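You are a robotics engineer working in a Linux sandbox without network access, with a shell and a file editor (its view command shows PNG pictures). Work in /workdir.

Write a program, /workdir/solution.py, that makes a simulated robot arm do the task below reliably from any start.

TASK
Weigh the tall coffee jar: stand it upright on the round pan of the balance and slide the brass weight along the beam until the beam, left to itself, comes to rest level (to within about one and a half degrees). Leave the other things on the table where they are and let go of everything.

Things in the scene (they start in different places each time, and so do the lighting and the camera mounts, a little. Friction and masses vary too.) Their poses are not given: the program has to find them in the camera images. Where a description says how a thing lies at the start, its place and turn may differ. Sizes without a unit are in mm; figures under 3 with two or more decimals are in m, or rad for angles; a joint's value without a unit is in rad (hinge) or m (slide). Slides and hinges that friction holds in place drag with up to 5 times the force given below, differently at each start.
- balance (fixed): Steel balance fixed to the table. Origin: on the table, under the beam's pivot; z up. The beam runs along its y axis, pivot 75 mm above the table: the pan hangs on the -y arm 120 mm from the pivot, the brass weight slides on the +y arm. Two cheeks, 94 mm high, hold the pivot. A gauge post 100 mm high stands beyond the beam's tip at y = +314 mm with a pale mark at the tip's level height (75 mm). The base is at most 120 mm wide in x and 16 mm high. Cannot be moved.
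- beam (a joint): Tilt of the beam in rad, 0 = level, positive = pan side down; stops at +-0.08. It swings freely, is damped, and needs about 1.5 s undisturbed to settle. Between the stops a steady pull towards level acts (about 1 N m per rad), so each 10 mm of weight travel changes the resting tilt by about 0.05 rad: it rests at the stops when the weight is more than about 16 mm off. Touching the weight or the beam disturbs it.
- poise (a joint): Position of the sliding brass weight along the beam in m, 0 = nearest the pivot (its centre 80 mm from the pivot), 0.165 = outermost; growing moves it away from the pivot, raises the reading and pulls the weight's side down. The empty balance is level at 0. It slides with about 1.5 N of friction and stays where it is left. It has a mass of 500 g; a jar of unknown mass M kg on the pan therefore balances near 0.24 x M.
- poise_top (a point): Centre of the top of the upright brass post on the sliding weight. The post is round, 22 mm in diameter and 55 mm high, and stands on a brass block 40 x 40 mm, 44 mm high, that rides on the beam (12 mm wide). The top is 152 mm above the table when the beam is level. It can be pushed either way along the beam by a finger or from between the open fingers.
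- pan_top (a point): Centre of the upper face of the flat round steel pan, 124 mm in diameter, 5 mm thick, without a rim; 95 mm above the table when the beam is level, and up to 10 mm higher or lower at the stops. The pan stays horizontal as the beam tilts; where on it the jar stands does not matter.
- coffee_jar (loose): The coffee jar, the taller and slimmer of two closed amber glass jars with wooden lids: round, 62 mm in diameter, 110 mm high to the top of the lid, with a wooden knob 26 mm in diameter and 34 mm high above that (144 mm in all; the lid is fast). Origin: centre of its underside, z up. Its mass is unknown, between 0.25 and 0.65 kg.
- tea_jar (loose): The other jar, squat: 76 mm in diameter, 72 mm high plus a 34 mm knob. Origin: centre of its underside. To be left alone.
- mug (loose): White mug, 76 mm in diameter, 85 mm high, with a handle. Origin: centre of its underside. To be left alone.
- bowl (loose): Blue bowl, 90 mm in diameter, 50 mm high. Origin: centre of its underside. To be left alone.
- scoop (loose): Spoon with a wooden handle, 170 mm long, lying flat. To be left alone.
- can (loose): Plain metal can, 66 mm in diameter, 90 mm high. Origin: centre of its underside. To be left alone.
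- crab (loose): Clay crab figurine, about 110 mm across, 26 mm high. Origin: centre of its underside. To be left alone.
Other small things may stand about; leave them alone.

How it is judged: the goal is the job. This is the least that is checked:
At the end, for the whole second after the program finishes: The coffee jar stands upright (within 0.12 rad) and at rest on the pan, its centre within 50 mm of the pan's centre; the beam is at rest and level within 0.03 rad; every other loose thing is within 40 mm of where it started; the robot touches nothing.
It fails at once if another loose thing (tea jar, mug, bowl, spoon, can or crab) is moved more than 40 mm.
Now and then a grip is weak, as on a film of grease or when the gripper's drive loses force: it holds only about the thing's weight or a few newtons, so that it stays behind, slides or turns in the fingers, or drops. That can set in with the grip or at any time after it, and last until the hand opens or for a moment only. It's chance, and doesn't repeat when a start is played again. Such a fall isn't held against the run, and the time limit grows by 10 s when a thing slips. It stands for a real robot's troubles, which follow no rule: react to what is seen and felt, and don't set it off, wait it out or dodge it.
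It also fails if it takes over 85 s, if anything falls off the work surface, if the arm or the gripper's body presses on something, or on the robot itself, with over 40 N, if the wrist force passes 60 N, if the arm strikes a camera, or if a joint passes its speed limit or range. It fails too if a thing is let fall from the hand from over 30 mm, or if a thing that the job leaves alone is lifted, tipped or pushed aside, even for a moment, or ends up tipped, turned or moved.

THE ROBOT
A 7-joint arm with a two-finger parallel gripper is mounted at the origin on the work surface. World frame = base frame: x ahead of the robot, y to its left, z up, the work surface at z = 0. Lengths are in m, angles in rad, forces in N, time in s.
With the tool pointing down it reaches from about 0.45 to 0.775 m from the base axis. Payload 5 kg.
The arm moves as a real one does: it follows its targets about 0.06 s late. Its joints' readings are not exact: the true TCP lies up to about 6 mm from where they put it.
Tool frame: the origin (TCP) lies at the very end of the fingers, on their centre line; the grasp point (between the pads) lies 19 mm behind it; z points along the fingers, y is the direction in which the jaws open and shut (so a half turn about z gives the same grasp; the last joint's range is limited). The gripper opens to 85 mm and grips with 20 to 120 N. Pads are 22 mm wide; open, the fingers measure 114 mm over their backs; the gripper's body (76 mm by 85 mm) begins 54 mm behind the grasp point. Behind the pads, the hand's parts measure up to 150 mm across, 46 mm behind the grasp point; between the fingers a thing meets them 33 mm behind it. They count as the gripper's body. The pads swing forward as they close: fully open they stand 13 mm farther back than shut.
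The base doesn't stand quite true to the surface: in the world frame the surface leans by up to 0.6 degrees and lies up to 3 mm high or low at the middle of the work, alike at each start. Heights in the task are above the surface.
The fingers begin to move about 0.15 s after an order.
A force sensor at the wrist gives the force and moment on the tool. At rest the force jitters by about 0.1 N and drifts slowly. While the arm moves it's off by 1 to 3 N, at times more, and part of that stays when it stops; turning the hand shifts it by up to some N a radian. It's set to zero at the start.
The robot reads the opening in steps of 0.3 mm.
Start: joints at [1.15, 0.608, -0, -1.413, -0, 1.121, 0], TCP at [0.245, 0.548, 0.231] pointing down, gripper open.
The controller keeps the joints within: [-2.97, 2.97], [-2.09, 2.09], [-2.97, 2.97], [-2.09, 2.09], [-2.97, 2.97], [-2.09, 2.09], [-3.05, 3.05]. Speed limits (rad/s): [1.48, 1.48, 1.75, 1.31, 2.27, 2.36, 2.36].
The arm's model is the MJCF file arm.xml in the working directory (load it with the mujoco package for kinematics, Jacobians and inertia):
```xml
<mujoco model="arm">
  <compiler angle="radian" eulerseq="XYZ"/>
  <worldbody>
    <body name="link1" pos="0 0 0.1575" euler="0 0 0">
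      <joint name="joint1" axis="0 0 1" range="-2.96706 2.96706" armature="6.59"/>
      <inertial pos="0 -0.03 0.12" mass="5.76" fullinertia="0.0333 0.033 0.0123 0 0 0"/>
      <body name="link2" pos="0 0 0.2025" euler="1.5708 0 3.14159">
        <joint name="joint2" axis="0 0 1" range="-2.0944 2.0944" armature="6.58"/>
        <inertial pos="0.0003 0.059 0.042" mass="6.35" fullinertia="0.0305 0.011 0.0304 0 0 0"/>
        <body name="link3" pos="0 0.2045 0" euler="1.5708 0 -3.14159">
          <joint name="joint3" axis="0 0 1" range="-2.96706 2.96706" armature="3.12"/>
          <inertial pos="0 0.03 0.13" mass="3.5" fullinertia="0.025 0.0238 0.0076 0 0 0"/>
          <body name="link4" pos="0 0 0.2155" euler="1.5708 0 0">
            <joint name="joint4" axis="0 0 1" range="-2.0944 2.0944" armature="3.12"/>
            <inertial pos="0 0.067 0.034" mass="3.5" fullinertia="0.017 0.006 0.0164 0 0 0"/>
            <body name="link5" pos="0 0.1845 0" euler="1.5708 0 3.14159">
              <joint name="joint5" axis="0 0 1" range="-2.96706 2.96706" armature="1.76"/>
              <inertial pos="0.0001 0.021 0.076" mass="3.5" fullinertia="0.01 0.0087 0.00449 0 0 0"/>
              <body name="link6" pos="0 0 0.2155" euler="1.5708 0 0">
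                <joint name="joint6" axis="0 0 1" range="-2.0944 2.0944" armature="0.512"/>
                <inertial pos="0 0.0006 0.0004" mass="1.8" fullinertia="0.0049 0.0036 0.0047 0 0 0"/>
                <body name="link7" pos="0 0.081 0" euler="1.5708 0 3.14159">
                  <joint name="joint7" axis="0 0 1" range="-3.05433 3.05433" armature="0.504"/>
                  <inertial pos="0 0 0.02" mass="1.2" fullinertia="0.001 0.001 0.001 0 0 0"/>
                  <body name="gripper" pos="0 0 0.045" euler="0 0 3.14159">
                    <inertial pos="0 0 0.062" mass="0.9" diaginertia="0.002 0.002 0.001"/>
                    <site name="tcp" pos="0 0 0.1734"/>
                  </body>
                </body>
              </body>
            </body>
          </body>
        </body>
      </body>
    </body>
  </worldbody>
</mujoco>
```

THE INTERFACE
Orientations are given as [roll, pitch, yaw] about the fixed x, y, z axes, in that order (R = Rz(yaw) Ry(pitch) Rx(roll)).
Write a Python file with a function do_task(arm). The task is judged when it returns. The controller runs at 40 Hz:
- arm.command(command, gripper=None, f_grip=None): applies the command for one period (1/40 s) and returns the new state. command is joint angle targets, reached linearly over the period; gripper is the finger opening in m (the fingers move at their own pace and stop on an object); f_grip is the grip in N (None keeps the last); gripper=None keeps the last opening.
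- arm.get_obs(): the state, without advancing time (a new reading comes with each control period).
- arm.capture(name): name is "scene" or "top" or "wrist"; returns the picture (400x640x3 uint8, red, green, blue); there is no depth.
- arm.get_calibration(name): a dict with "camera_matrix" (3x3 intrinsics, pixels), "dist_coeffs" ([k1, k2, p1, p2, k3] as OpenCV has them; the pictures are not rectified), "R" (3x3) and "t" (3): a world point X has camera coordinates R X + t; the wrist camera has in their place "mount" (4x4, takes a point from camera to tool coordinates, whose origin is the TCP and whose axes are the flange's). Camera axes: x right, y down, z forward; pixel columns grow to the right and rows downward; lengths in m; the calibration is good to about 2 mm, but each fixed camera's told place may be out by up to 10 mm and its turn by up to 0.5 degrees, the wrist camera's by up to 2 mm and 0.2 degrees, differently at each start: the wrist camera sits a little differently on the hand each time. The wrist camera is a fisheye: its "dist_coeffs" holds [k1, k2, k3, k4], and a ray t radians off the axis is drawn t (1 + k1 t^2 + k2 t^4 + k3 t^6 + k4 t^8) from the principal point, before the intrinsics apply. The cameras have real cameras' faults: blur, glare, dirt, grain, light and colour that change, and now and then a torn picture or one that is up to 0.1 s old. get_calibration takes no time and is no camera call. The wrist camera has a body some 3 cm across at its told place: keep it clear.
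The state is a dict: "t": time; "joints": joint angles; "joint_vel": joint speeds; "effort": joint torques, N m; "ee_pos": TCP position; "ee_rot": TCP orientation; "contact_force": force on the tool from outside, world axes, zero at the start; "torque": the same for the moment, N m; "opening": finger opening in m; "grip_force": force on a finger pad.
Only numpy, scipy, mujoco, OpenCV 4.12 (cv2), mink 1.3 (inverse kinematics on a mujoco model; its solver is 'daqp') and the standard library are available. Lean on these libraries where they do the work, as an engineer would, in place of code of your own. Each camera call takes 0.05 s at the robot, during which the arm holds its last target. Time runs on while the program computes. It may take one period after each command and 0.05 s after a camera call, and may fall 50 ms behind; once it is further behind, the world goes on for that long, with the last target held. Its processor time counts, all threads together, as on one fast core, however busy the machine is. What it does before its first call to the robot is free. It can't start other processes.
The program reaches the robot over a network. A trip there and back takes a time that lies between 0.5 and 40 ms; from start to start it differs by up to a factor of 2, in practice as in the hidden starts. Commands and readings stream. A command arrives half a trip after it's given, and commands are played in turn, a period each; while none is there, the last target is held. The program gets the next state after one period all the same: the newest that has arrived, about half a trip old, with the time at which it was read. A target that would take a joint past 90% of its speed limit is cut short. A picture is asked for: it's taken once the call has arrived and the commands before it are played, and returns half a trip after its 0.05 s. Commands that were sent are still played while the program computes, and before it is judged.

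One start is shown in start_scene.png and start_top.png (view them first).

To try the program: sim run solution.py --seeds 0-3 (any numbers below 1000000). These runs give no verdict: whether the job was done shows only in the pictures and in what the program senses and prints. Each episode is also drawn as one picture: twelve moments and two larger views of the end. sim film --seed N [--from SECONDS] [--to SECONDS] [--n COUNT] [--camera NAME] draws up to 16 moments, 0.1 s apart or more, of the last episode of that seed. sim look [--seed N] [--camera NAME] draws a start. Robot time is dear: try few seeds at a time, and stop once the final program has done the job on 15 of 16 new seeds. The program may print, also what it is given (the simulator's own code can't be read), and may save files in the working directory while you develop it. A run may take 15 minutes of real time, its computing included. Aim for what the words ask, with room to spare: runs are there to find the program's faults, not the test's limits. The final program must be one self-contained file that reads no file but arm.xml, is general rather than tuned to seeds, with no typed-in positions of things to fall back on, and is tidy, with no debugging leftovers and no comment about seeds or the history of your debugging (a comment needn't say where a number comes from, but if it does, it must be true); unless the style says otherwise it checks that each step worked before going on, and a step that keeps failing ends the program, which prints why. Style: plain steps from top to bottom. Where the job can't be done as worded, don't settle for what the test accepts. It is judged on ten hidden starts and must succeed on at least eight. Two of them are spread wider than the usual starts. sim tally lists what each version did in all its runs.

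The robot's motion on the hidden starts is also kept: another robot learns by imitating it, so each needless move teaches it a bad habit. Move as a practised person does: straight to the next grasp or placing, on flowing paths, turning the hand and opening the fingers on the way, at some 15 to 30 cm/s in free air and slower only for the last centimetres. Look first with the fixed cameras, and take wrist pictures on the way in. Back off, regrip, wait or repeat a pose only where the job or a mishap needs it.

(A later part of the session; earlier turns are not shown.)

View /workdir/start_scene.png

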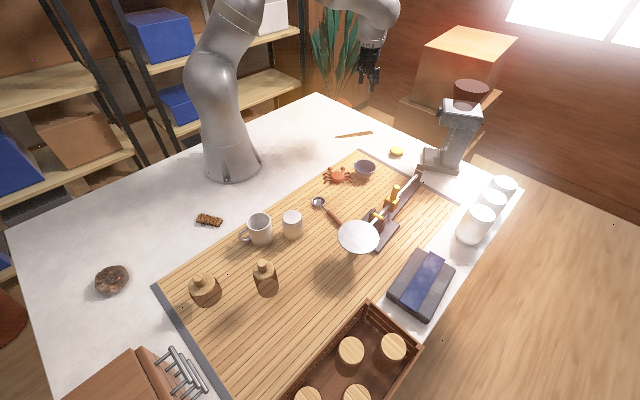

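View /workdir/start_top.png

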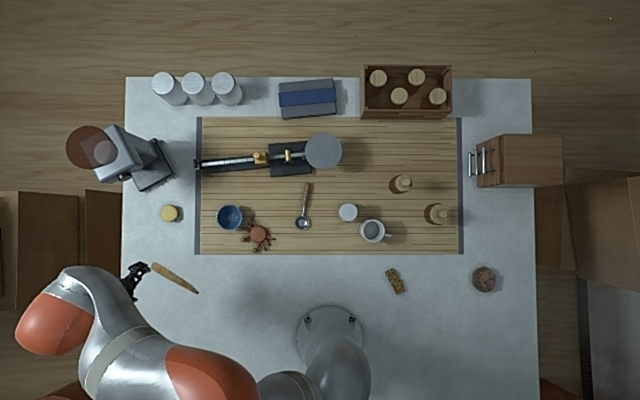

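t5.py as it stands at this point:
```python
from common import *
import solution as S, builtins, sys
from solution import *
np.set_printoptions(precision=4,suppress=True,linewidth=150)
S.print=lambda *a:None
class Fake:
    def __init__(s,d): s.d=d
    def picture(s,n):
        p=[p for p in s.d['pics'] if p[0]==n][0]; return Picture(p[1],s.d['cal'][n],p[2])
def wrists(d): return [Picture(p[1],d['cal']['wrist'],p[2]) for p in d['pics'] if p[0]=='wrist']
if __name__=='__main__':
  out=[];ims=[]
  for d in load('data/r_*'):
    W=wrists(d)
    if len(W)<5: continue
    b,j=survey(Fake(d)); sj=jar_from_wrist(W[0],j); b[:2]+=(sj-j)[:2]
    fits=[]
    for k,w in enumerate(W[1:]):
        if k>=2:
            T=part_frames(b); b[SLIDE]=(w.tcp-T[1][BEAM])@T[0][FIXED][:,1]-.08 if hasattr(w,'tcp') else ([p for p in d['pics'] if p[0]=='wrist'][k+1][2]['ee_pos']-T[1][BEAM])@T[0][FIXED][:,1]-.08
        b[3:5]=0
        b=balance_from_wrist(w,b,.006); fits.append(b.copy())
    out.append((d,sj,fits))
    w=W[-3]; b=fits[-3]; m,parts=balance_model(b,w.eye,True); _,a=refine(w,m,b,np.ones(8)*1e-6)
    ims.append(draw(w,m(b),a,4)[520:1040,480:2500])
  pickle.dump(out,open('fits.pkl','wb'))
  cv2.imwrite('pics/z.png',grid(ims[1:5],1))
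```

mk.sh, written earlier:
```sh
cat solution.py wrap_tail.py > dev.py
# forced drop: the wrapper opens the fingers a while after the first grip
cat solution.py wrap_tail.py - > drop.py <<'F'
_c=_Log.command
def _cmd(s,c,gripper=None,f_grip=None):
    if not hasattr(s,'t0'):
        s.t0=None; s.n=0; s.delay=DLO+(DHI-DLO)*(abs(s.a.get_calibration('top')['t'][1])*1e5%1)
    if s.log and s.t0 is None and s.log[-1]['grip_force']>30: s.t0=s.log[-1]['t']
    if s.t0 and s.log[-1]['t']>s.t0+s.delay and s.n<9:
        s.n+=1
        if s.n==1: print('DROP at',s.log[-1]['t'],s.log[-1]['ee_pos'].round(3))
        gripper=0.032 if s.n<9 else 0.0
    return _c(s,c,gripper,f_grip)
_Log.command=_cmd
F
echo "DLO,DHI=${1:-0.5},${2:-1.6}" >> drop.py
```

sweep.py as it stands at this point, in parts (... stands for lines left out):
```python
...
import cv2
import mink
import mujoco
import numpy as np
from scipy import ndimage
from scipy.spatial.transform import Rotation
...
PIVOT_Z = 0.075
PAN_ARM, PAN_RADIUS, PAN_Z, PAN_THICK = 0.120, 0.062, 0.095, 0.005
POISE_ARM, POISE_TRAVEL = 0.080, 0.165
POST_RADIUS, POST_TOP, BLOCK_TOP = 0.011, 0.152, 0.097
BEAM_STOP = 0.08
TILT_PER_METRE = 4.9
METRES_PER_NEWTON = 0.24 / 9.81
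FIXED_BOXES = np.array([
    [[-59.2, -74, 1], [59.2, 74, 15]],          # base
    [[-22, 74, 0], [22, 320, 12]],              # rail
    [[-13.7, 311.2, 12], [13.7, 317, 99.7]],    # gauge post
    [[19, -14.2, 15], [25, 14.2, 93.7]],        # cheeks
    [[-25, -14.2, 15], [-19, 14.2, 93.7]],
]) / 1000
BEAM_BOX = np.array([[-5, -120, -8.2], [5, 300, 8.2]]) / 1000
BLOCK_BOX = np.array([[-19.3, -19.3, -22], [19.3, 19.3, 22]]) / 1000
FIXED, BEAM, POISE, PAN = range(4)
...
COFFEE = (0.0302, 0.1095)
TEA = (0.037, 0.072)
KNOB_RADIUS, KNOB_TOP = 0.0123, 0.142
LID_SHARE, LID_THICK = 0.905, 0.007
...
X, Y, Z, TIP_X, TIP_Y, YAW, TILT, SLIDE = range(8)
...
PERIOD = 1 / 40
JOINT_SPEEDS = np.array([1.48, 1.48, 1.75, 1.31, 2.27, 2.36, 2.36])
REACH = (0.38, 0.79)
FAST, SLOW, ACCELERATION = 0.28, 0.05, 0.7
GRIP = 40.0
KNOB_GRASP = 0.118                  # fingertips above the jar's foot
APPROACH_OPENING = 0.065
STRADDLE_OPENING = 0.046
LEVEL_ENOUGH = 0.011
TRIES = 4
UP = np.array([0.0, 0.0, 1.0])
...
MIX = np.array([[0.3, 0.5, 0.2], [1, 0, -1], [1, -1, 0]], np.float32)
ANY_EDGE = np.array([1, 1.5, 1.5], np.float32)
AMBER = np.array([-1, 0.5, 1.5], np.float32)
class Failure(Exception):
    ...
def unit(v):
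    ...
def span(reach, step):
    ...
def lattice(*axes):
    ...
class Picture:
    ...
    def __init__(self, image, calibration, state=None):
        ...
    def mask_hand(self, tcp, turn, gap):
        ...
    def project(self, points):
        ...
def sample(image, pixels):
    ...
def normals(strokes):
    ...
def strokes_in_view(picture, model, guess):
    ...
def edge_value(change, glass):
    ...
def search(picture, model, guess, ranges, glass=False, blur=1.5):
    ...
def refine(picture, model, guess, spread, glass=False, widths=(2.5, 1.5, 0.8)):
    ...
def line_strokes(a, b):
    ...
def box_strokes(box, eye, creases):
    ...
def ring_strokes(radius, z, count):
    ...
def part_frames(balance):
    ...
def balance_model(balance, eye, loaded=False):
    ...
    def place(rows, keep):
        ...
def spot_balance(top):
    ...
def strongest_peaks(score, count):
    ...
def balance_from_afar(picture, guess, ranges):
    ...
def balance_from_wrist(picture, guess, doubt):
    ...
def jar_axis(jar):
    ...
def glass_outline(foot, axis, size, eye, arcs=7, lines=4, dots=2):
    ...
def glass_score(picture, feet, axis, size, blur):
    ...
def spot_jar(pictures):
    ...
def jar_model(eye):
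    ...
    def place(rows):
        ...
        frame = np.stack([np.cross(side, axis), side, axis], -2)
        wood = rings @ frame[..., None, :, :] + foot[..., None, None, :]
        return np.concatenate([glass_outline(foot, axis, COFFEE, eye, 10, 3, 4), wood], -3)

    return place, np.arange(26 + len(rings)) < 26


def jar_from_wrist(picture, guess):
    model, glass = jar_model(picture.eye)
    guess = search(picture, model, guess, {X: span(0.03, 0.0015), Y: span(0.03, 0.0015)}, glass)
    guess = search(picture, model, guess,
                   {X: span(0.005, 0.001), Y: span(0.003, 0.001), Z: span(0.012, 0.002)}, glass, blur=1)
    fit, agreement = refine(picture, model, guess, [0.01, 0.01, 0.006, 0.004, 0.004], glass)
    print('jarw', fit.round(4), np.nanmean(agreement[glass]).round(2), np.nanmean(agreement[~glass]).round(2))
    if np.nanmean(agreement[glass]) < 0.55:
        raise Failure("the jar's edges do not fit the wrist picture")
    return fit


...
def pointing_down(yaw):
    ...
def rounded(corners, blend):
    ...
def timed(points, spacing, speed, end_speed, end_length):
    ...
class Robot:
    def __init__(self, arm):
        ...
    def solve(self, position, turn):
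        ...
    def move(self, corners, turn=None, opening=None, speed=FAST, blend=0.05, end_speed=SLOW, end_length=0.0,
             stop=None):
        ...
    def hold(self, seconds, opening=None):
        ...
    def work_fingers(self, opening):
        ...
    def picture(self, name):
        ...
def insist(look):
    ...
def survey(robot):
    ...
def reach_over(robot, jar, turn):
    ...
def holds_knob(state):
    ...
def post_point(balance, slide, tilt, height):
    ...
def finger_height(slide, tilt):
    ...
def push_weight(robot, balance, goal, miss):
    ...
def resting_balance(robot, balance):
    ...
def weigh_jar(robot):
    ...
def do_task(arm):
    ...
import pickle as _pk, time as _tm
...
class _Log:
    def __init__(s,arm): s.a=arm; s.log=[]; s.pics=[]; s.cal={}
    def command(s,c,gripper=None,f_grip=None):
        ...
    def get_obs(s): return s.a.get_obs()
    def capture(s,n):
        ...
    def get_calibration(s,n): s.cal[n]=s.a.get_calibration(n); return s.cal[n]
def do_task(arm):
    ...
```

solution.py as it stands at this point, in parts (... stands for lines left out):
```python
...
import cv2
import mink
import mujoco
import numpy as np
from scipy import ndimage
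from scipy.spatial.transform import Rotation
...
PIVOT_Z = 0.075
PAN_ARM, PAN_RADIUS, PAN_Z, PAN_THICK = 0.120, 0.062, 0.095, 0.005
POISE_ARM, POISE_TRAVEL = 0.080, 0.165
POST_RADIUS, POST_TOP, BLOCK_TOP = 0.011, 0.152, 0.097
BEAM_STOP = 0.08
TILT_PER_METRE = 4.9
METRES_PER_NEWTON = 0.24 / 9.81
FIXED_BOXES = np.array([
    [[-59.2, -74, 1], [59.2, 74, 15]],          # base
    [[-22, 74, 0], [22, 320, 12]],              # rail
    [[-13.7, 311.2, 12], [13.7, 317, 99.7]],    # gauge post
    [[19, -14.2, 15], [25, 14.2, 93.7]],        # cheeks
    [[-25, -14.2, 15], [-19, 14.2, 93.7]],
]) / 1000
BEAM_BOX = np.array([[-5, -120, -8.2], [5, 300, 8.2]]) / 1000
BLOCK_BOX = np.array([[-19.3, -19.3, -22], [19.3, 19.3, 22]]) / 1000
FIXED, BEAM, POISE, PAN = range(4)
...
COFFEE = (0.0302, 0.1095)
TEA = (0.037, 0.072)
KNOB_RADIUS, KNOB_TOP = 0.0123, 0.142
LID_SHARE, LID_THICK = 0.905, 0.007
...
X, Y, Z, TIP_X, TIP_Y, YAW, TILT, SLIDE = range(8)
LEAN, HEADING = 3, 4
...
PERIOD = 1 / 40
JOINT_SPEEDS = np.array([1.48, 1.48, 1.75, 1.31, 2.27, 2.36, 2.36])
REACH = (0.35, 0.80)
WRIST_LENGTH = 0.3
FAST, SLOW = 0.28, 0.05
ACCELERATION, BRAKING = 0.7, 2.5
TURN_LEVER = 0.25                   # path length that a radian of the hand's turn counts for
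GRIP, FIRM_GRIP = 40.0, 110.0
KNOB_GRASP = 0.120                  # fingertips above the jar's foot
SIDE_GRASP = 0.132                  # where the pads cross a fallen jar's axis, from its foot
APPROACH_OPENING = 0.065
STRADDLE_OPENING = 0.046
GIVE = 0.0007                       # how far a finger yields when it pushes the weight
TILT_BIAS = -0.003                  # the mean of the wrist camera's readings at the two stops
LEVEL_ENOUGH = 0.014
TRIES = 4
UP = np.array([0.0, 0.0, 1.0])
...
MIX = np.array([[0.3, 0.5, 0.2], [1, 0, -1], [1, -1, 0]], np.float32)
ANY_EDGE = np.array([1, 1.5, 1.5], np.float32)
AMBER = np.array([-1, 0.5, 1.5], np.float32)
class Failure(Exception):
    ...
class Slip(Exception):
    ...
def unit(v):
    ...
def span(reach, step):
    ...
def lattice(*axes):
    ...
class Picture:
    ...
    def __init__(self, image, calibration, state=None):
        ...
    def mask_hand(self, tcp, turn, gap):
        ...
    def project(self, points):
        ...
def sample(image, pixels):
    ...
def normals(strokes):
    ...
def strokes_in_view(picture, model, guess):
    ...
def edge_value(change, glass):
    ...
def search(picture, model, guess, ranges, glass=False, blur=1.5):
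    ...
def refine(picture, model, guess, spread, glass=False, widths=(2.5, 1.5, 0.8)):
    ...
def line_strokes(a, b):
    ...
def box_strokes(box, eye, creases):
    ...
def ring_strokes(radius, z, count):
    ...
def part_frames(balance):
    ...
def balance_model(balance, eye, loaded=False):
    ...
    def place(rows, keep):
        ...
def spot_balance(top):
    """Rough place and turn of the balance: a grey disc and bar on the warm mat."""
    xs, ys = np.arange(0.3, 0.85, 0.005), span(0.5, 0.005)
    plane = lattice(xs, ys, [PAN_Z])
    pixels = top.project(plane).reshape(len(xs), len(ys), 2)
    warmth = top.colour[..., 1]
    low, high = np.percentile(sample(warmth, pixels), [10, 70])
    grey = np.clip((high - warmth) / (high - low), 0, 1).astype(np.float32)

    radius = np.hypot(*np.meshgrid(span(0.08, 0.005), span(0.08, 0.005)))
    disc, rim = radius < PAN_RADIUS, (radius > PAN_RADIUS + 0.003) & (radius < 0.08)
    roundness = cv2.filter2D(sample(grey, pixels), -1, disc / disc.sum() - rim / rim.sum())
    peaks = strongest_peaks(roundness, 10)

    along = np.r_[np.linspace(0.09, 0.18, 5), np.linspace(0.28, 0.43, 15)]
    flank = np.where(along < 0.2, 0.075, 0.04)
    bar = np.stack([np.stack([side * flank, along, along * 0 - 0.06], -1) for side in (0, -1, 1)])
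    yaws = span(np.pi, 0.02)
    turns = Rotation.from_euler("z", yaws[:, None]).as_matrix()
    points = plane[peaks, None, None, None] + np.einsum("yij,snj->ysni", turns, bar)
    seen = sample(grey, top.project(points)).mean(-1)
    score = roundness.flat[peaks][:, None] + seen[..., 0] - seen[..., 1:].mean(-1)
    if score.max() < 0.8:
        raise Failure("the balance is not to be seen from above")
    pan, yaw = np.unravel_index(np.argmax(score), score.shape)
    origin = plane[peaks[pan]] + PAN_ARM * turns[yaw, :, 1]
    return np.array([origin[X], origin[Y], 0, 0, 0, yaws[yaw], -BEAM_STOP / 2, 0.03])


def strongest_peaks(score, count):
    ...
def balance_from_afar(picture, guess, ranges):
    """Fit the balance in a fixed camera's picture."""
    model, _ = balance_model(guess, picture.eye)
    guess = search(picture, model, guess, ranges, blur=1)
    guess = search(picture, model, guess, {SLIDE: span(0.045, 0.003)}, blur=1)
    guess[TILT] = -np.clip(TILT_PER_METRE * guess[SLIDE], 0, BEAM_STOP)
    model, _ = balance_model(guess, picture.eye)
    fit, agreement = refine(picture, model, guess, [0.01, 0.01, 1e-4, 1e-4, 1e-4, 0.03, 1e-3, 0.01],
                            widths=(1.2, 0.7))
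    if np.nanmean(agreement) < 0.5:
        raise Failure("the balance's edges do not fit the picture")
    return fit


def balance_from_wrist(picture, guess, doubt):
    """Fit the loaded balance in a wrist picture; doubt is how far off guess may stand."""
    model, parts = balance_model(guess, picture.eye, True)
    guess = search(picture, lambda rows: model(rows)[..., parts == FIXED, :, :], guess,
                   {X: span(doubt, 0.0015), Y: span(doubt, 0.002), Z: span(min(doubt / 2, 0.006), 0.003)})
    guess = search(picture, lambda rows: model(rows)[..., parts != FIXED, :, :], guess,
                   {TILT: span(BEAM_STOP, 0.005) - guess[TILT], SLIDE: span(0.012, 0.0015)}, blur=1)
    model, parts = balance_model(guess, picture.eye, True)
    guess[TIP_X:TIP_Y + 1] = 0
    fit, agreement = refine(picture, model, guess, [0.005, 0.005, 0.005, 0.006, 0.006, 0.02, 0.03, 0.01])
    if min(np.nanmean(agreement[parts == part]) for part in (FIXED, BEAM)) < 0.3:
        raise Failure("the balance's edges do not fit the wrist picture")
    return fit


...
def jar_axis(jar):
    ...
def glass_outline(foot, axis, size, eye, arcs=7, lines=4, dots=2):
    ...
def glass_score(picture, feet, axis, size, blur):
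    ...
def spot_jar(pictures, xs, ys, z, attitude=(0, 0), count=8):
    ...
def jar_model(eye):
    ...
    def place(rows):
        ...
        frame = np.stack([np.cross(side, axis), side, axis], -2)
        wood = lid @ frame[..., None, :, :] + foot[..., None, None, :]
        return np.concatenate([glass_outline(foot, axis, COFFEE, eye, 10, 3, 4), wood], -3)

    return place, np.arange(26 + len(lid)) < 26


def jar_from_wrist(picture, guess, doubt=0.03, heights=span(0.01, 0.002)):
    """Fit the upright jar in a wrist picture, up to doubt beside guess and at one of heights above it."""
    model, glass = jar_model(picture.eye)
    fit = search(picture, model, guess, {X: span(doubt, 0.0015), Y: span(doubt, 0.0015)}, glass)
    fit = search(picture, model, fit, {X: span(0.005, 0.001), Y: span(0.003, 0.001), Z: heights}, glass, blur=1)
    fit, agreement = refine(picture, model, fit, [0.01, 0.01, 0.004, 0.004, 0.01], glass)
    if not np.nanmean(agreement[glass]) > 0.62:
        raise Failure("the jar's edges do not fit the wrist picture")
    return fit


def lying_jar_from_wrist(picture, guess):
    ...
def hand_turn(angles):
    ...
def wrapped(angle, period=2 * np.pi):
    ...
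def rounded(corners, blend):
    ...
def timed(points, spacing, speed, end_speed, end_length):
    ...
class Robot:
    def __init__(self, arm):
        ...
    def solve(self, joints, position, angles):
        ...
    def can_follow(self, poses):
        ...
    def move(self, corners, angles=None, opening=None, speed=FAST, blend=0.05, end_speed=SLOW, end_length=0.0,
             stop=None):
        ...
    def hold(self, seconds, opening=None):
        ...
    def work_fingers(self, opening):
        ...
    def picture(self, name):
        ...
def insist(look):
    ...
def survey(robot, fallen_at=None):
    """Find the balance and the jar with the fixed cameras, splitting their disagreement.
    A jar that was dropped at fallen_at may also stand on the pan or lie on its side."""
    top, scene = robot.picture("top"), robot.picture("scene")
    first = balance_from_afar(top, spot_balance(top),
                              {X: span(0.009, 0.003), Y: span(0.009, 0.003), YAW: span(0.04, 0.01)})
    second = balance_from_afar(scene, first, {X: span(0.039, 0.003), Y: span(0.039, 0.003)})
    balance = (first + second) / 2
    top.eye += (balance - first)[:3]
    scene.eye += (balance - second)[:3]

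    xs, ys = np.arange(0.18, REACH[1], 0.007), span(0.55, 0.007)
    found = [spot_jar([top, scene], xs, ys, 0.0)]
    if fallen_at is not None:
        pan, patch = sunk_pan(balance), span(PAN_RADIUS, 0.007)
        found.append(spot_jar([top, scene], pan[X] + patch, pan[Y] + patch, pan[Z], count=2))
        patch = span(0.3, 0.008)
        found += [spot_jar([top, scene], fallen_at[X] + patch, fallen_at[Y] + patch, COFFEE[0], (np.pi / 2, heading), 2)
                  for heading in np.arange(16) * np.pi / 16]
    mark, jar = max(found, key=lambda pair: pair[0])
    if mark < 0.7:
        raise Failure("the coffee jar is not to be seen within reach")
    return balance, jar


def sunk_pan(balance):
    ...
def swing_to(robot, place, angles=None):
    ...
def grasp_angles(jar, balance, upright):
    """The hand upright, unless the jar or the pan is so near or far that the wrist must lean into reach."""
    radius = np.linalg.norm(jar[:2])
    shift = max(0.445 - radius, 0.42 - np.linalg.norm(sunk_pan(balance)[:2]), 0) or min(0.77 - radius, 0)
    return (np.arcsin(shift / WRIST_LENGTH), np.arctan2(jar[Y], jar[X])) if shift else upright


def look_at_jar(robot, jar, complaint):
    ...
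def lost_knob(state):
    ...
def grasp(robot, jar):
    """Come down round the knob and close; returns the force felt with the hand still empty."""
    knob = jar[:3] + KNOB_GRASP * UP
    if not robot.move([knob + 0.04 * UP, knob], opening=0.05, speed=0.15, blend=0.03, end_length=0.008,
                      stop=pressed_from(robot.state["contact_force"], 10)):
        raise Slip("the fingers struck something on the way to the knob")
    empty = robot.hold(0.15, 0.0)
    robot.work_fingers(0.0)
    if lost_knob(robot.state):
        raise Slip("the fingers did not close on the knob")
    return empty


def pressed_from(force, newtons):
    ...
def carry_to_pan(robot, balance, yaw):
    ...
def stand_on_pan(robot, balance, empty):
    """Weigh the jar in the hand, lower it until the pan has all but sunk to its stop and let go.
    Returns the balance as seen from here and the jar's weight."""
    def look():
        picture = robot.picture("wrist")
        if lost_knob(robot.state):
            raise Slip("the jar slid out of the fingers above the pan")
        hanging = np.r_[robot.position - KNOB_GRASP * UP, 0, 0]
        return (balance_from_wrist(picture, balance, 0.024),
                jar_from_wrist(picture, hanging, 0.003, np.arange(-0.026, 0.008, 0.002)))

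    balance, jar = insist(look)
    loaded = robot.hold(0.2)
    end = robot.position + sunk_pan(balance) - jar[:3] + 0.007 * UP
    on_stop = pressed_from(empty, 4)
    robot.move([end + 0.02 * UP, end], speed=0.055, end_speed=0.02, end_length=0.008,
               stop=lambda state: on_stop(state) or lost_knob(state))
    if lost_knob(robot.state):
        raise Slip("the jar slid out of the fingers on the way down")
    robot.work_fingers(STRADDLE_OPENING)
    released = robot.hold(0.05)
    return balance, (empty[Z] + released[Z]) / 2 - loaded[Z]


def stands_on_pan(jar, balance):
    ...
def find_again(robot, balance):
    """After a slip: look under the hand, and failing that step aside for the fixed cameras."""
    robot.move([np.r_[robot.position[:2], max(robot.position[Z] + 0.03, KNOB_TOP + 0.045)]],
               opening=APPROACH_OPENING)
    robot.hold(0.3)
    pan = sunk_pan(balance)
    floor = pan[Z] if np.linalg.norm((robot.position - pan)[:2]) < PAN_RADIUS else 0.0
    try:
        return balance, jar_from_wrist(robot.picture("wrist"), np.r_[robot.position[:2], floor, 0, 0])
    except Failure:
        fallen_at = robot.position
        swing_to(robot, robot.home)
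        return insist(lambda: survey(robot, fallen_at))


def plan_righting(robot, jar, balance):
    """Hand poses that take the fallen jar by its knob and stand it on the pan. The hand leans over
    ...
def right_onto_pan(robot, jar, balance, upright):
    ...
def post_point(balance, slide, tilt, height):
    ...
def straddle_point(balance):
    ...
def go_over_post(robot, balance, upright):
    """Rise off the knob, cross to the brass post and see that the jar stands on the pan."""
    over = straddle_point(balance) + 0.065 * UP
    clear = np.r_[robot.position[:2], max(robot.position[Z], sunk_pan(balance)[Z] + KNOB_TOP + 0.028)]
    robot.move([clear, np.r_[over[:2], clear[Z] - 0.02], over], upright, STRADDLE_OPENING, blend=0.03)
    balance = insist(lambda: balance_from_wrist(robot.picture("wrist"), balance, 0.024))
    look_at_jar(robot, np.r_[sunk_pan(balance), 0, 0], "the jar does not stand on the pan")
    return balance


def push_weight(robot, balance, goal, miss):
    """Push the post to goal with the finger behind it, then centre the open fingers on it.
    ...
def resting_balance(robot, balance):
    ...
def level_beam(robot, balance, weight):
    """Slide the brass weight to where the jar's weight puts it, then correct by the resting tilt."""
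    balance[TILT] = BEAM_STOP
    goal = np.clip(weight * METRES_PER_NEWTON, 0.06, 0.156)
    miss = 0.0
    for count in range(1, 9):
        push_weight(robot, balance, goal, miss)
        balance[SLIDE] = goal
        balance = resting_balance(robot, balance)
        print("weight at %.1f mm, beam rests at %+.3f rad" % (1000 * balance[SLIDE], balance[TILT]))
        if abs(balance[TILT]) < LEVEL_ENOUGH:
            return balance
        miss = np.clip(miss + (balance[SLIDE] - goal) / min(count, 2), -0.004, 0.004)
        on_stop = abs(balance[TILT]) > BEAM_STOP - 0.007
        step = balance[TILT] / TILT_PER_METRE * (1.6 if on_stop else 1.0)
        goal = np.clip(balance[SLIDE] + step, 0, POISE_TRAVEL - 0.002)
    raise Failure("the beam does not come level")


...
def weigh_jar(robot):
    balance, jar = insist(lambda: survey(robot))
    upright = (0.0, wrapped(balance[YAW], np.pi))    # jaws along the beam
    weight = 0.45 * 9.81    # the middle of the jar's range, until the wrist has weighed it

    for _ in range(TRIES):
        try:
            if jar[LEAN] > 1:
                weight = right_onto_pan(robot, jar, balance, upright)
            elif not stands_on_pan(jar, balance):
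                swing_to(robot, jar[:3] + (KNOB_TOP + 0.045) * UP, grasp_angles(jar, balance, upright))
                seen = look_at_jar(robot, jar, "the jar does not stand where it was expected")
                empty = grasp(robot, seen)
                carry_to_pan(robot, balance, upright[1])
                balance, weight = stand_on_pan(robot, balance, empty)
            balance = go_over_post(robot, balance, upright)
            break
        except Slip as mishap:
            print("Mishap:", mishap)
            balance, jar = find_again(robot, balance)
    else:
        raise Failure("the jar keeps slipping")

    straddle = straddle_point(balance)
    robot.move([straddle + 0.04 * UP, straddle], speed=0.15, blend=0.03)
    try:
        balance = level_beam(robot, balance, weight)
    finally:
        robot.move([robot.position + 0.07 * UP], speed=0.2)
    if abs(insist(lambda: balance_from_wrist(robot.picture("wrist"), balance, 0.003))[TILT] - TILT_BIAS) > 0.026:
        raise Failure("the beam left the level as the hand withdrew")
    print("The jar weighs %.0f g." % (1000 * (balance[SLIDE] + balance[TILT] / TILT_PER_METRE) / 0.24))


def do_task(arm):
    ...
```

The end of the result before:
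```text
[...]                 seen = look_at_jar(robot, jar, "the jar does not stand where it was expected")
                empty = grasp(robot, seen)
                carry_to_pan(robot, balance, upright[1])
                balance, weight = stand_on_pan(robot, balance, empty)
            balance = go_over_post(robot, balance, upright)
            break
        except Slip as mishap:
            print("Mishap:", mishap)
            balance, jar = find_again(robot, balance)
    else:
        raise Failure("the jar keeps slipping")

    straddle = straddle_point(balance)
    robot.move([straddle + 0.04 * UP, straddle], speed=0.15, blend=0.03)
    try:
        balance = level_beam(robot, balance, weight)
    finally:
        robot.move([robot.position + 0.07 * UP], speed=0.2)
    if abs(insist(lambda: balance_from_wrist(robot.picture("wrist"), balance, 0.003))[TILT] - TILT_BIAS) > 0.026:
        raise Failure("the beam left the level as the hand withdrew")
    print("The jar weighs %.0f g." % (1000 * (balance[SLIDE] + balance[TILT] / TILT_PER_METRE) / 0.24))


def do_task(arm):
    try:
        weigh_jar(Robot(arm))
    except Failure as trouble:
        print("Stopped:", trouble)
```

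```bash
cd /workdir; python - <<'E'
s=open('solution.py').read()
def rep(a,b):
    global s
    assert a in s,a
    s=s.replace(a,b)
def between(a,b,new):
    global s
    i=s.index(a); j=s.index(b,i); s=s[:i]+new+s[j:]
rep('''    return np.array([origin[X], origin[Y], 0, 0, 0, yaws[yaw], -BEAM_STOP / 2, 0.03])
''','''
    # The brass weight is the warmest stretch of the beam.
    slides = np.arange(0, POISE_TRAVEL, 0.002)
    blocks = lattice(POISE_ARM + slides, span(0.016, 0.004)).sum(1)[:, None] * turns[yaw, :, 1] + origin
    slide = slides[np.argmax(sample(warmth, top.project(blocks)).reshape(len(slides), -1).mean(1))]
    return np.array([origin[X], origin[Y], 0, 0, 0, yaws[yaw], -min(TILT_PER_METRE * slide, BEAM_STOP), slide])
''')
rep('''    guess = search(picture, model, guess, {SLIDE: span(0.045, 0.003)}, blur=1)
    guess[TILT] = -np.clip(TILT_PER_METRE * guess[SLIDE], 0, BEAM_STOP)
    model, _ = balance_model(guess, picture.eye)
''','')
rep("[0.01, 0.01, 1e-4, 1e-4, 1e-4, 0.03, 1e-3, 0.01]","[0.01, 0.01, 1e-4, 1e-4, 1e-4, 0.03, 1e-3, 0.004]")
rep("SLIDE: span(0.012, 0.0015)","SLIDE: span(0.015, 0.0015)")
between("    def look():\n        picture","    if lost_knob(robot.state):\n        raise Slip(\"the jar slid out of the fingers on the way",'''    balance = insist(lambda: balance_from_wrist(robot.picture("wrist"), balance, 0.024))
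    loaded = robot.hold(0.2)
    end = sunk_pan(balance) + (KNOB_GRASP + 0.004) * UP
    on_stop = pressed_from(empty, 3)
    robot.move([end + 0.02 * UP, end], speed=0.08, end_speed=0.035, end_length=0.03,
               stop=lambda state: on_stop(state) or lost_knob(state))
''')
rep("out of the fingers on the way down","out of the fingers above the pan")
rep("def jar_from_wrist(picture, guess, doubt=0.03, heights=span(0.01, 0.002)):","def jar_from_wrist(picture, guess):")
rep("up to doubt beside guess and at one of heights above it.","within 3 cm of guess.")
rep("{X: span(doubt, 0.0015), Y: span(doubt, 0.0015)}, glass)","{X: span(0.03, 0.0015), Y: span(0.03, 0.0015)}, glass)")
rep("    fit = search(picture, model, fit, {X: span(0.005, 0.001), Y: span(0.003, 0.001), Z: heights}, glass, blur=1)",
    "    fit = search(picture, model, fit, {X: span(0.005, 0.001), Y: span(0.003, 0.001), Z: span(0.01, 0.002)},\n                 glass, blur=1)")
between("    robot.move([np.r_[robot.position[:2], max(robot.position[Z] + 0.03","    try:\n        return balance, jar_from",'''    pan = sunk_pan(balance)
    floor = pan[Z] if np.linalg.norm((robot.position - pan)[:2]) < PAN_RADIUS else 0.0
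    robot.move([np.r_[robot.position[:2], max(robot.position[Z], floor + HOVER)]], opening=APPROACH_OPENING)
    robot.work_fingers(APPROACH_OPENING)
''')
rep("(KNOB_TOP + 0.045) * UP","HOVER * UP")
rep("SIDE_GRASP =","HOVER = KNOB_TOP + 0.045            # fingertips above the jar's foot while the wrist camera looks\nSIDE_GRASP =")
rep("0.445 - radius","0.435 - radius"); rep("0.42 - np.linalg","0.415 - np.linalg")
rep('''look_at_jar(robot, np.r_[sunk_pan(balance), 0, 0], "the jar does not stand on the pan")''','''look_at_jar(robot, np.r_[part_frames(balance)[1][PAN], 0, 0], "the jar does not stand on the pan")''')
rep("    balance[TILT] = BEAM_STOP\n    goal","    goal")
rep('''        return insist(lambda: survey(robot, fallen_at))
''','''        return insist(lambda: survey(robot, fallen_at))


# ---------------------------------------------------------------- a jar that has fallen over
''')
s=s.replace("fallen over\n\n\n","fallen over\n\n")
rep('''        found += [spot_jar([top, scene], fallen_at[X] + patch, fallen_at[Y] + patch, COFFEE[0], (np.pi / 2, heading), 2)
                  for heading in np.arange(16) * np.pi / 16]''','''        for heading in np.arange(16) * np.pi / 16:
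            found.append(spot_jar([top, scene], fallen_at[X] + patch, fallen_at[Y] + patch, COFFEE[0],
                                  (np.pi / 2, heading), count=2))''')
rep('''    """Find the balance and the jar with the fixed cameras''','''    """Find the balance and the jar with the fixed cameras''')
open('solution.py','w').write(s)
E
cat > t10.py <<'E'
from t5 import *
import time
sj=S.spot_jar
for d in load():
    class R:
        k=0
        def picture(s,n): return Picture(d[n][s.k],d['cal_'+n])
    for R.k in (0,1):
        ms=[]; S.spot_jar=lambda *a,**k:(ms.append(sj(*a,**k)),ms[-1])[1]
        b,j=survey(R()); print(b[[0,1,5,7]],j[:2],round(ms[0][0],2),end=' | ')
    print()
for f in sorted(glob.glob('data/r_*'))[7:]:
    d=pickle.load(open(f,'rb')); ms=[]; b,j=survey(Fake(d)); print(f[-8:],b[[0,1,5,7]],j[:2],round(ms[0][0],2))
E
python t10.py; sh mk.sh; sim run dev.py --seeds 21,6,7,30-32
```

```text
[ 0.5586 -0.0315 -0.298   0.0336] [ 0.616 -0.357] 1.37 | [ 0.5587 -0.0312 -0.2976  0.0331] [ 0.616 -0.357] 1.35 | 
[ 0.574   0.0443 -0.0166  0.0228] [ 0.46  -0.131] 1.17 | [ 0.574   0.0443 -0.0166  0.0228] [ 0.46  -0.131] 1.17 | 
[ 0.5992 -0.0197 -0.2694  0.0262] [ 0.518 -0.289] 1.15 | [ 0.5992 -0.0196 -0.2689  0.0261] [ 0.518 -0.289] 1.14 | 
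[ 0.4691  0.0463 -0.26    0.0389] [ 0.593 -0.275] 1.37 | [ 0.4692  0.0465 -0.26    0.0389] [ 0.593 -0.275] 1.36 | 
[ 0.6435 -0.0318 -0.053   0.0426] [ 0.488 -0.161] 1.18 | [ 0.6435 -0.0318 -0.0528  0.0426] [ 0.488 -0.161] 1.19 | 
[ 0.5648  0.1047 -0.1831  0.0197] [ 0.568 -0.238] 1.29 | [ 0.5647  0.1045 -0.1833  0.0197] [ 0.568 -0.238] 1.29 | 
[ 0.486  -0.0657 -0.138   0.0403] [ 0.562 -0.261] 1.22 | [ 0.486  -0.0656 -0.1378  0.0401] [ 0.562 -0.261] 1.22 | 
[0.5573 0.0434 0.0282 0.015 ] [ 0.642 -0.222] 1.36 | [0.5573 0.0434 0.0283 0.015 ] [ 0.642 -0.222] 1.36 | 
[ 0.6537 -0.0546 -0.2024  0.0311] [ 0.404 -0.115] 1.09 | [ 0.6536 -0.0546 -0.2027  0.0312] [ 0.404 -0.115] 1.09 | 
[ 0.6777 -0.0454  0.0266  0.0364] [ 0.556 -0.422] 1.44 | [ 0.6776 -0.0454  0.0268  0.0363] [ 0.556 -0.422] 1.45 | 
[ 0.6038  0.0097 -0.2392  0.0117] [ 0.558 -0.392] 1.38 | [ 0.6038  0.0096 -0.2392  0.0118] [ 0.558 -0.392] 1.37 | 
[0.5463 0.0078 0.0693 0.0326] [ 0.46  -0.247] 1.19 | [0.5462 0.0079 0.069  0.0324] [ 0.46  -0.247] 1.19 | 
1768.pkl [ 0.6776 -0.0455  0.0263  0.0363] [ 0.556 -0.422] 1.44
2029.pkl [ 0.6039  0.0096 -0.2387  0.0118] [ 0.558 -0.392] 1.37
2760.pkl [0.5573 0.0433 0.0282 0.0152] [ 0.642 -0.222] 1.37
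9353.pkl [0.5463 0.0078 0.0697 0.0326] [ 0.46  -0.247] 1.19
0921.pkl [ 0.6672 -0.07   -0.0107 -0.0009] [ 0.469 -0.187] 1.24
1402.pkl [ 0.6676  0.018  -0.281   0.0161] [ 0.579 -0.212] 1.17
2474.pkl [0.6832 0.0469 0.0667 0.0421] [ 0.523 -0.399] 1.4
8048.pkl [ 0.5259  0.0665 -0.1922  0.0251] [ 0.448 -0.263] 1.32
8631.pkl [ 0.6303 -0.1161 -0.1546  0.0363] [ 0.376 -0.329] 1.12
1524.pkl [ 0.6354  0.0011 -0.1421  0.0103] [ 0.35  -0.252] 1.13
1402.pkl [ 0.6676  0.018  -0.281   0.0161] [ 0.579 -0.212] 1.17
5139.pkl [ 0.5649  0.079  -0.2678  0.0375] [ 0.341 -0.292] 1.14
8631.pkl [ 0.6303 -0.1161 -0.1546  0.0363] [ 0.376 -0.329] 1.12
0921.pkl [ 0.6672 -0.07   -0.0107 -0.0009] [ 0.469 -0.187] 1.24
2817.pkl [ 0.5986  0.0538 -0.2706  0.0358] [ 0.378 -0.25 ] 1.29
5916.pkl [ 0.5786 -0.0807 -0.1978  0.0234] [ 0.605 -0.36 ] 1.36
8125.pkl [ 0.6611  0.0437 -0.2637  0.0239] [ 0.309 -0.28 ] 1.03
8715.pkl [ 0.6312  0.1029 -0.0275  0.0377] [ 0.462 -0.226] 1.34
seed 21: ran (18.17 s, 0.32 s of it while the program computed)
  peaks (forces smoothed over 0.04 s; joint_speed as a share of its limit): {'wrist_N': 6.42, 'joint_speed': 0.56}
  printed:
    data/r_1799221620_8125.pkl
     fit [ 0.3022 -0.2831 -0.0013  0.0014  0.0001] 0.8
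     fit [ 0.6522  0.0347 -0.0057 -0.0068  0.0003 -0.2673 -0.0769  0.0246] 0.81
     fit [ 0.6527  0.0325 -0.0027 -0.0038  0.0072 -0.2681  0.0763  0.0238] 0.83
     fit [ 0.6218 -0.0815  0.0845  0.0037 -0.    ] 0.79
     fit [ 0.6536  0.0323 -0.0011 -0.0059  0.0037 -0.2688  0.0012  0.1124] 0.82
     fit [ 0.6535  0.0323 -0.0012 -0.0058  0.0044 -0.269  -0.      0.1123] 0.82
     fit [ 0.6536  0.0323 -0.0011 -0.0063  0.004  -0.2689  0.0013  0.1123] 0.83
    weight at 112.3 mm, beam rests at +0.004 rad
     fit [ 0.6531  0.0315 -0.0009 -0.0051  0.0028 -0.2701  0.0035  0.1124] 0.8
    The jar weighs 471 g.
seed 6: ran (16.59 s, 0.34 s of it while the program computed)
  peaks (forces smoothed over 0.04 s; joint_speed as a share of its limit): {'wrist_N': 7.79, 'joint_speed': 0.64}
  printed:
    data/r_1799221620_2823.pkl
     fit [ 0.5559 -0.263   0.0012  0.0026 -0.    ] 0.72
     fit [ 0.4792 -0.0649 -0.0024  0.0002  0.0047 -0.1482 -0.077   0.0413] 0.72
     fit [ 0.4802 -0.0687 -0.0007 -0.0013  0.004  -0.1477  0.078   0.0409] 0.76
     fit [ 0.462  -0.1858  0.0854  0.0037 -0.0001] 0.76
     fit [ 0.481  -0.0693  0.0001 -0.0027  0.0043 -0.1468  0.0112  0.1024] 0.77
     fit [ 0.4811 -0.0693  0.0001 -0.002   0.0034 -0.1473  0.0088  0.1024] 0.77
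     fit [ 0.4809 -0.0693  0.     -0.0022  0.0053 -0.1471  0.0094  0.1025] 0.78
    weight at 102.4 mm, beam rests at +0.012 rad
     fit [ 0.48   -0.0696 -0.0001 -0.0002  0.0056 -0.1482  0.0068  0.1024] 0.77
    The jar weighs 437 g.
seed 7: ran (18.23 s, 0.33 s of it while the program computed)
  peaks (forces smoothed over 0.04 s; joint_speed as a share of its limit): {'wrist_N': 14.14, 'joint_speed': 0.66}
  printed:
    data/r_1799221620_4695.pkl
     fit [ 0.3987 -0.1184  0.0035  0.0041  0.0001] 0.82
     fit [ 0.6484 -0.0568 -0.0039 -0.0018  0.0038 -0.2094 -0.0801  0.0326] 0.72
     fit [ 0.6493 -0.0595 -0.0041 -0.0016  0.0091 -0.2095  0.074   0.032 ] 0.78
     fit [ 0.6247 -0.175   0.0841  0.0048  0.    ] 0.77
     fit [ 0.6502 -0.0599 -0.0017 -0.0022  0.0053 -0.2102  0.0219  0.0787] 0.79
     fit [ 0.6502 -0.0599 -0.0017 -0.0019  0.0054 -0.2103  0.0204  0.0788] 0.79
     fit [ 0.6502 -0.0599 -0.0016 -0.0022  0.0051 -0.2102  0.0204  0.0787] 0.77
    weight at 78.7 mm, beam rests at +0.023 rad
     fit [ 0.6503 -0.0598 -0.0016 -0.0029  0.0054 -0.2095 -0.0047  0.0831] 0.78
     fit [ 0.6503 -0.0598 -0.0016 -0.0026  0.0054 -0.2098 -0.0041  0.0831] 0.78
     fit [ 0.6503 -0.0598 -0.0015 -0.0035  0.0059 -0.2094 -0.0038  0.083 ] 0.78
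    weight at 83.0 mm, beam rests at -0.001 rad
     fit [ 0.6495 -0.0603 -0.0017 -0.0012  0.0032 -0.2111 -0.0045  0.0832] 0.79
    The jar weighs 345 g.
seed 30: ran (18.65 s, 0.33 s of it while the program computed)
  peaks (forces smoothed over 0.04 s; joint_speed as a share of its limit): {'wrist_N': 9.24, 'joint_speed': 0.52}
  printed:
    data/r_1799221620_7196.pkl
     fit [ 0.3543 -0.2248 -0.0031  0.0036 -0.    ] 0.84
     fit [ 0.4995 -0.1046 -0.0035 -0.0016  0.0024 -0.1437 -0.0746  0.0286] 0.78
     fit [ 0.4997 -0.1083 -0.0036  0.0007  0.0024 -0.1445  0.079   0.0297] 0.79
     fit [ 0.4826 -0.2254  0.0816  0.004   0.0001] 0.78
     fit [ 0.5    -0.1086 -0.0029 -0.0006  0.0039 -0.143   0.0378  0.087 ] 0.8
     fit [ 0.5001 -0.1086 -0.0029 -0.0007  0.0021 -0.1434  0.0361  0.0868] 0.78
     fit [ 0.5    -0.1085 -0.003  -0.0017  0.0028 -0.1428  0.0367  0.0867] 0.79
    weight at 86.7 mm, beam rests at +0.039 rad
     fit [ 0.5001 -0.109  -0.0029 -0.0011  0.0007 -0.1436 -0.005   0.0952] 0.79
     fit [ 0.5002 -0.1086 -0.0028 -0.0003  0.0005 -0.1427 -0.0076  0.0948] 0.79
     fit [ 0.5002 -0.1089 -0.0028 -0.0006  0.0006 -0.1432 -0.0056  0.0951] 0.8
    weight at 95.0 mm, beam rests at -0.004 rad
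     fit [ 0.4995 -0.1091 -0.0027  0.0005  0.0032 -0.1434 -0.0085  0.0951] 0.8
    The jar weighs 393 g.
seed 31: ran (19.23 s, 0.24 s of it while the program computed)
  peaks (forces smoothed over 0.04 s; joint_speed as a share of its limit): {'wrist_N': 6.75, 'joint_speed': 0.66}
  printed:
    data/r_1799221647_9724.pkl
     fit [ 0.3846 -0.2311 -0.001   0.003   0.    ] 0.85
     fit [ 0.6789 -0.0939 -0.0052  0.0001  0.0048 -0.1078 -0.0832  0.0218] 0.78
     fit [ 0.6793 -0.097  -0.0032 -0.0018  0.0015 -0.1111  0.0788  0.0218] 0.77
     fit [ 0.6664 -0.2149  0.0839  0.0048  0.0001] 0.8
     fit [ 0.6793 -0.0975 -0.0013 -0.0034  0.004  -0.111   0.0433  0.1122] 0.77
     fit [ 0.6792 -0.0974 -0.0014 -0.0031  0.0062 -0.1112  0.0412  0.1119] 0.77
     fit [ 0.6793 -0.0974 -0.0014 -0.0028  0.0055 -0.1111  0.0412  0.112 ] 0.77
    weight at 112.0 mm, beam rests at +0.044 rad
     fit [ 0.6795 -0.0975 -0.0013 -0.0027  0.0018 -0.1113 -0.0049  0.1207] 0.8
     fit [ 0.6794 -0.0975 -0.0014 -0.002   0.0023 -0.1114 -0.0058  0.1208] 0.79
     fit [ 0.6794 -0.0974 -0.0013 -0.0019  0.0025 -0.1114 -0.0051  0.1207] 0.79
    weight at 120.8 mm, beam rests at -0.002 rad
     fit [ 0.679  -0.0977 -0.0008 -0.0019  0.001  -0.1108 -0.005   0.1203] 0.8
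    The jar weighs 501 g.
seed 32: ran (18.68 s, 0.29 s of it while the program computed)
  peaks (forces smoothed over 0.04 s; joint_speed as a share of its limit): {'wrist_N': 7.76, 'joint_speed': 0.47}
  printed:
    data/r_1799221647_1549.pkl
     fit [ 0.3169 -0.2934 -0.0017  0.0014 -0.    ] 0.8
     fit [ 0.549   0.0136 -0.0043  0.0004  0.0074  0.0086 -0.083   0.0386] 0.78
     fit [ 0.55    0.0104 -0.0019 -0.0008  0.0025  0.0048  0.0798  0.0368] 0.81
     fit [ 0.5512 -0.1073  0.0847  0.0048  0.    ] 0.68
     fit [ 0.5507  0.0097 -0.0006 -0.0012  0.001   0.0052 -0.0172  0.1469] 0.78
     fit [ 0.5507  0.0097 -0.0006 -0.0015  0.0012  0.0053 -0.0228  0.1468] 0.79
     fit [ 0.5507  0.0097 -0.0006 -0.0004  0.0016  0.0054 -0.0221  0.1469] 0.79
     fit [ 0.5508  0.0096 -0.0005 -0.0014  0.0004  0.0053 -0.0166  0.147 ] 0.79
     fit [ 0.5507  0.0097 -0.0008 -0.0015  0.0008  0.0052 -0.0136  0.1469] 0.78
     fit [ 0.5507  0.0097 -0.0007 -0.0016  0.0008  0.0054 -0.0127  0.1469] 0.79
    weight at 146.9 mm, beam rests at -0.010 rad
     fit [ 0.55    0.0094 -0.0004 -0.0004  0.0009  0.0048 -0.0176  0.1466] 0.81
    The jar weighs 603 g.
seed 6 drawn, picture: /workdir/pics/film_50_6.png
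seed 7 drawn, picture: /workdir/pics/film_50_7.png
seed 21 drawn, picture: /workdir/pics/film_50_21.png
seed 30 drawn, picture: /workdir/pics/film_50_30.png
seed 31 drawn, picture: /workdir/pics/film_50_31.png
seed 32 drawn, picture: /workdir/pics/film_50_32.png
6 run
```

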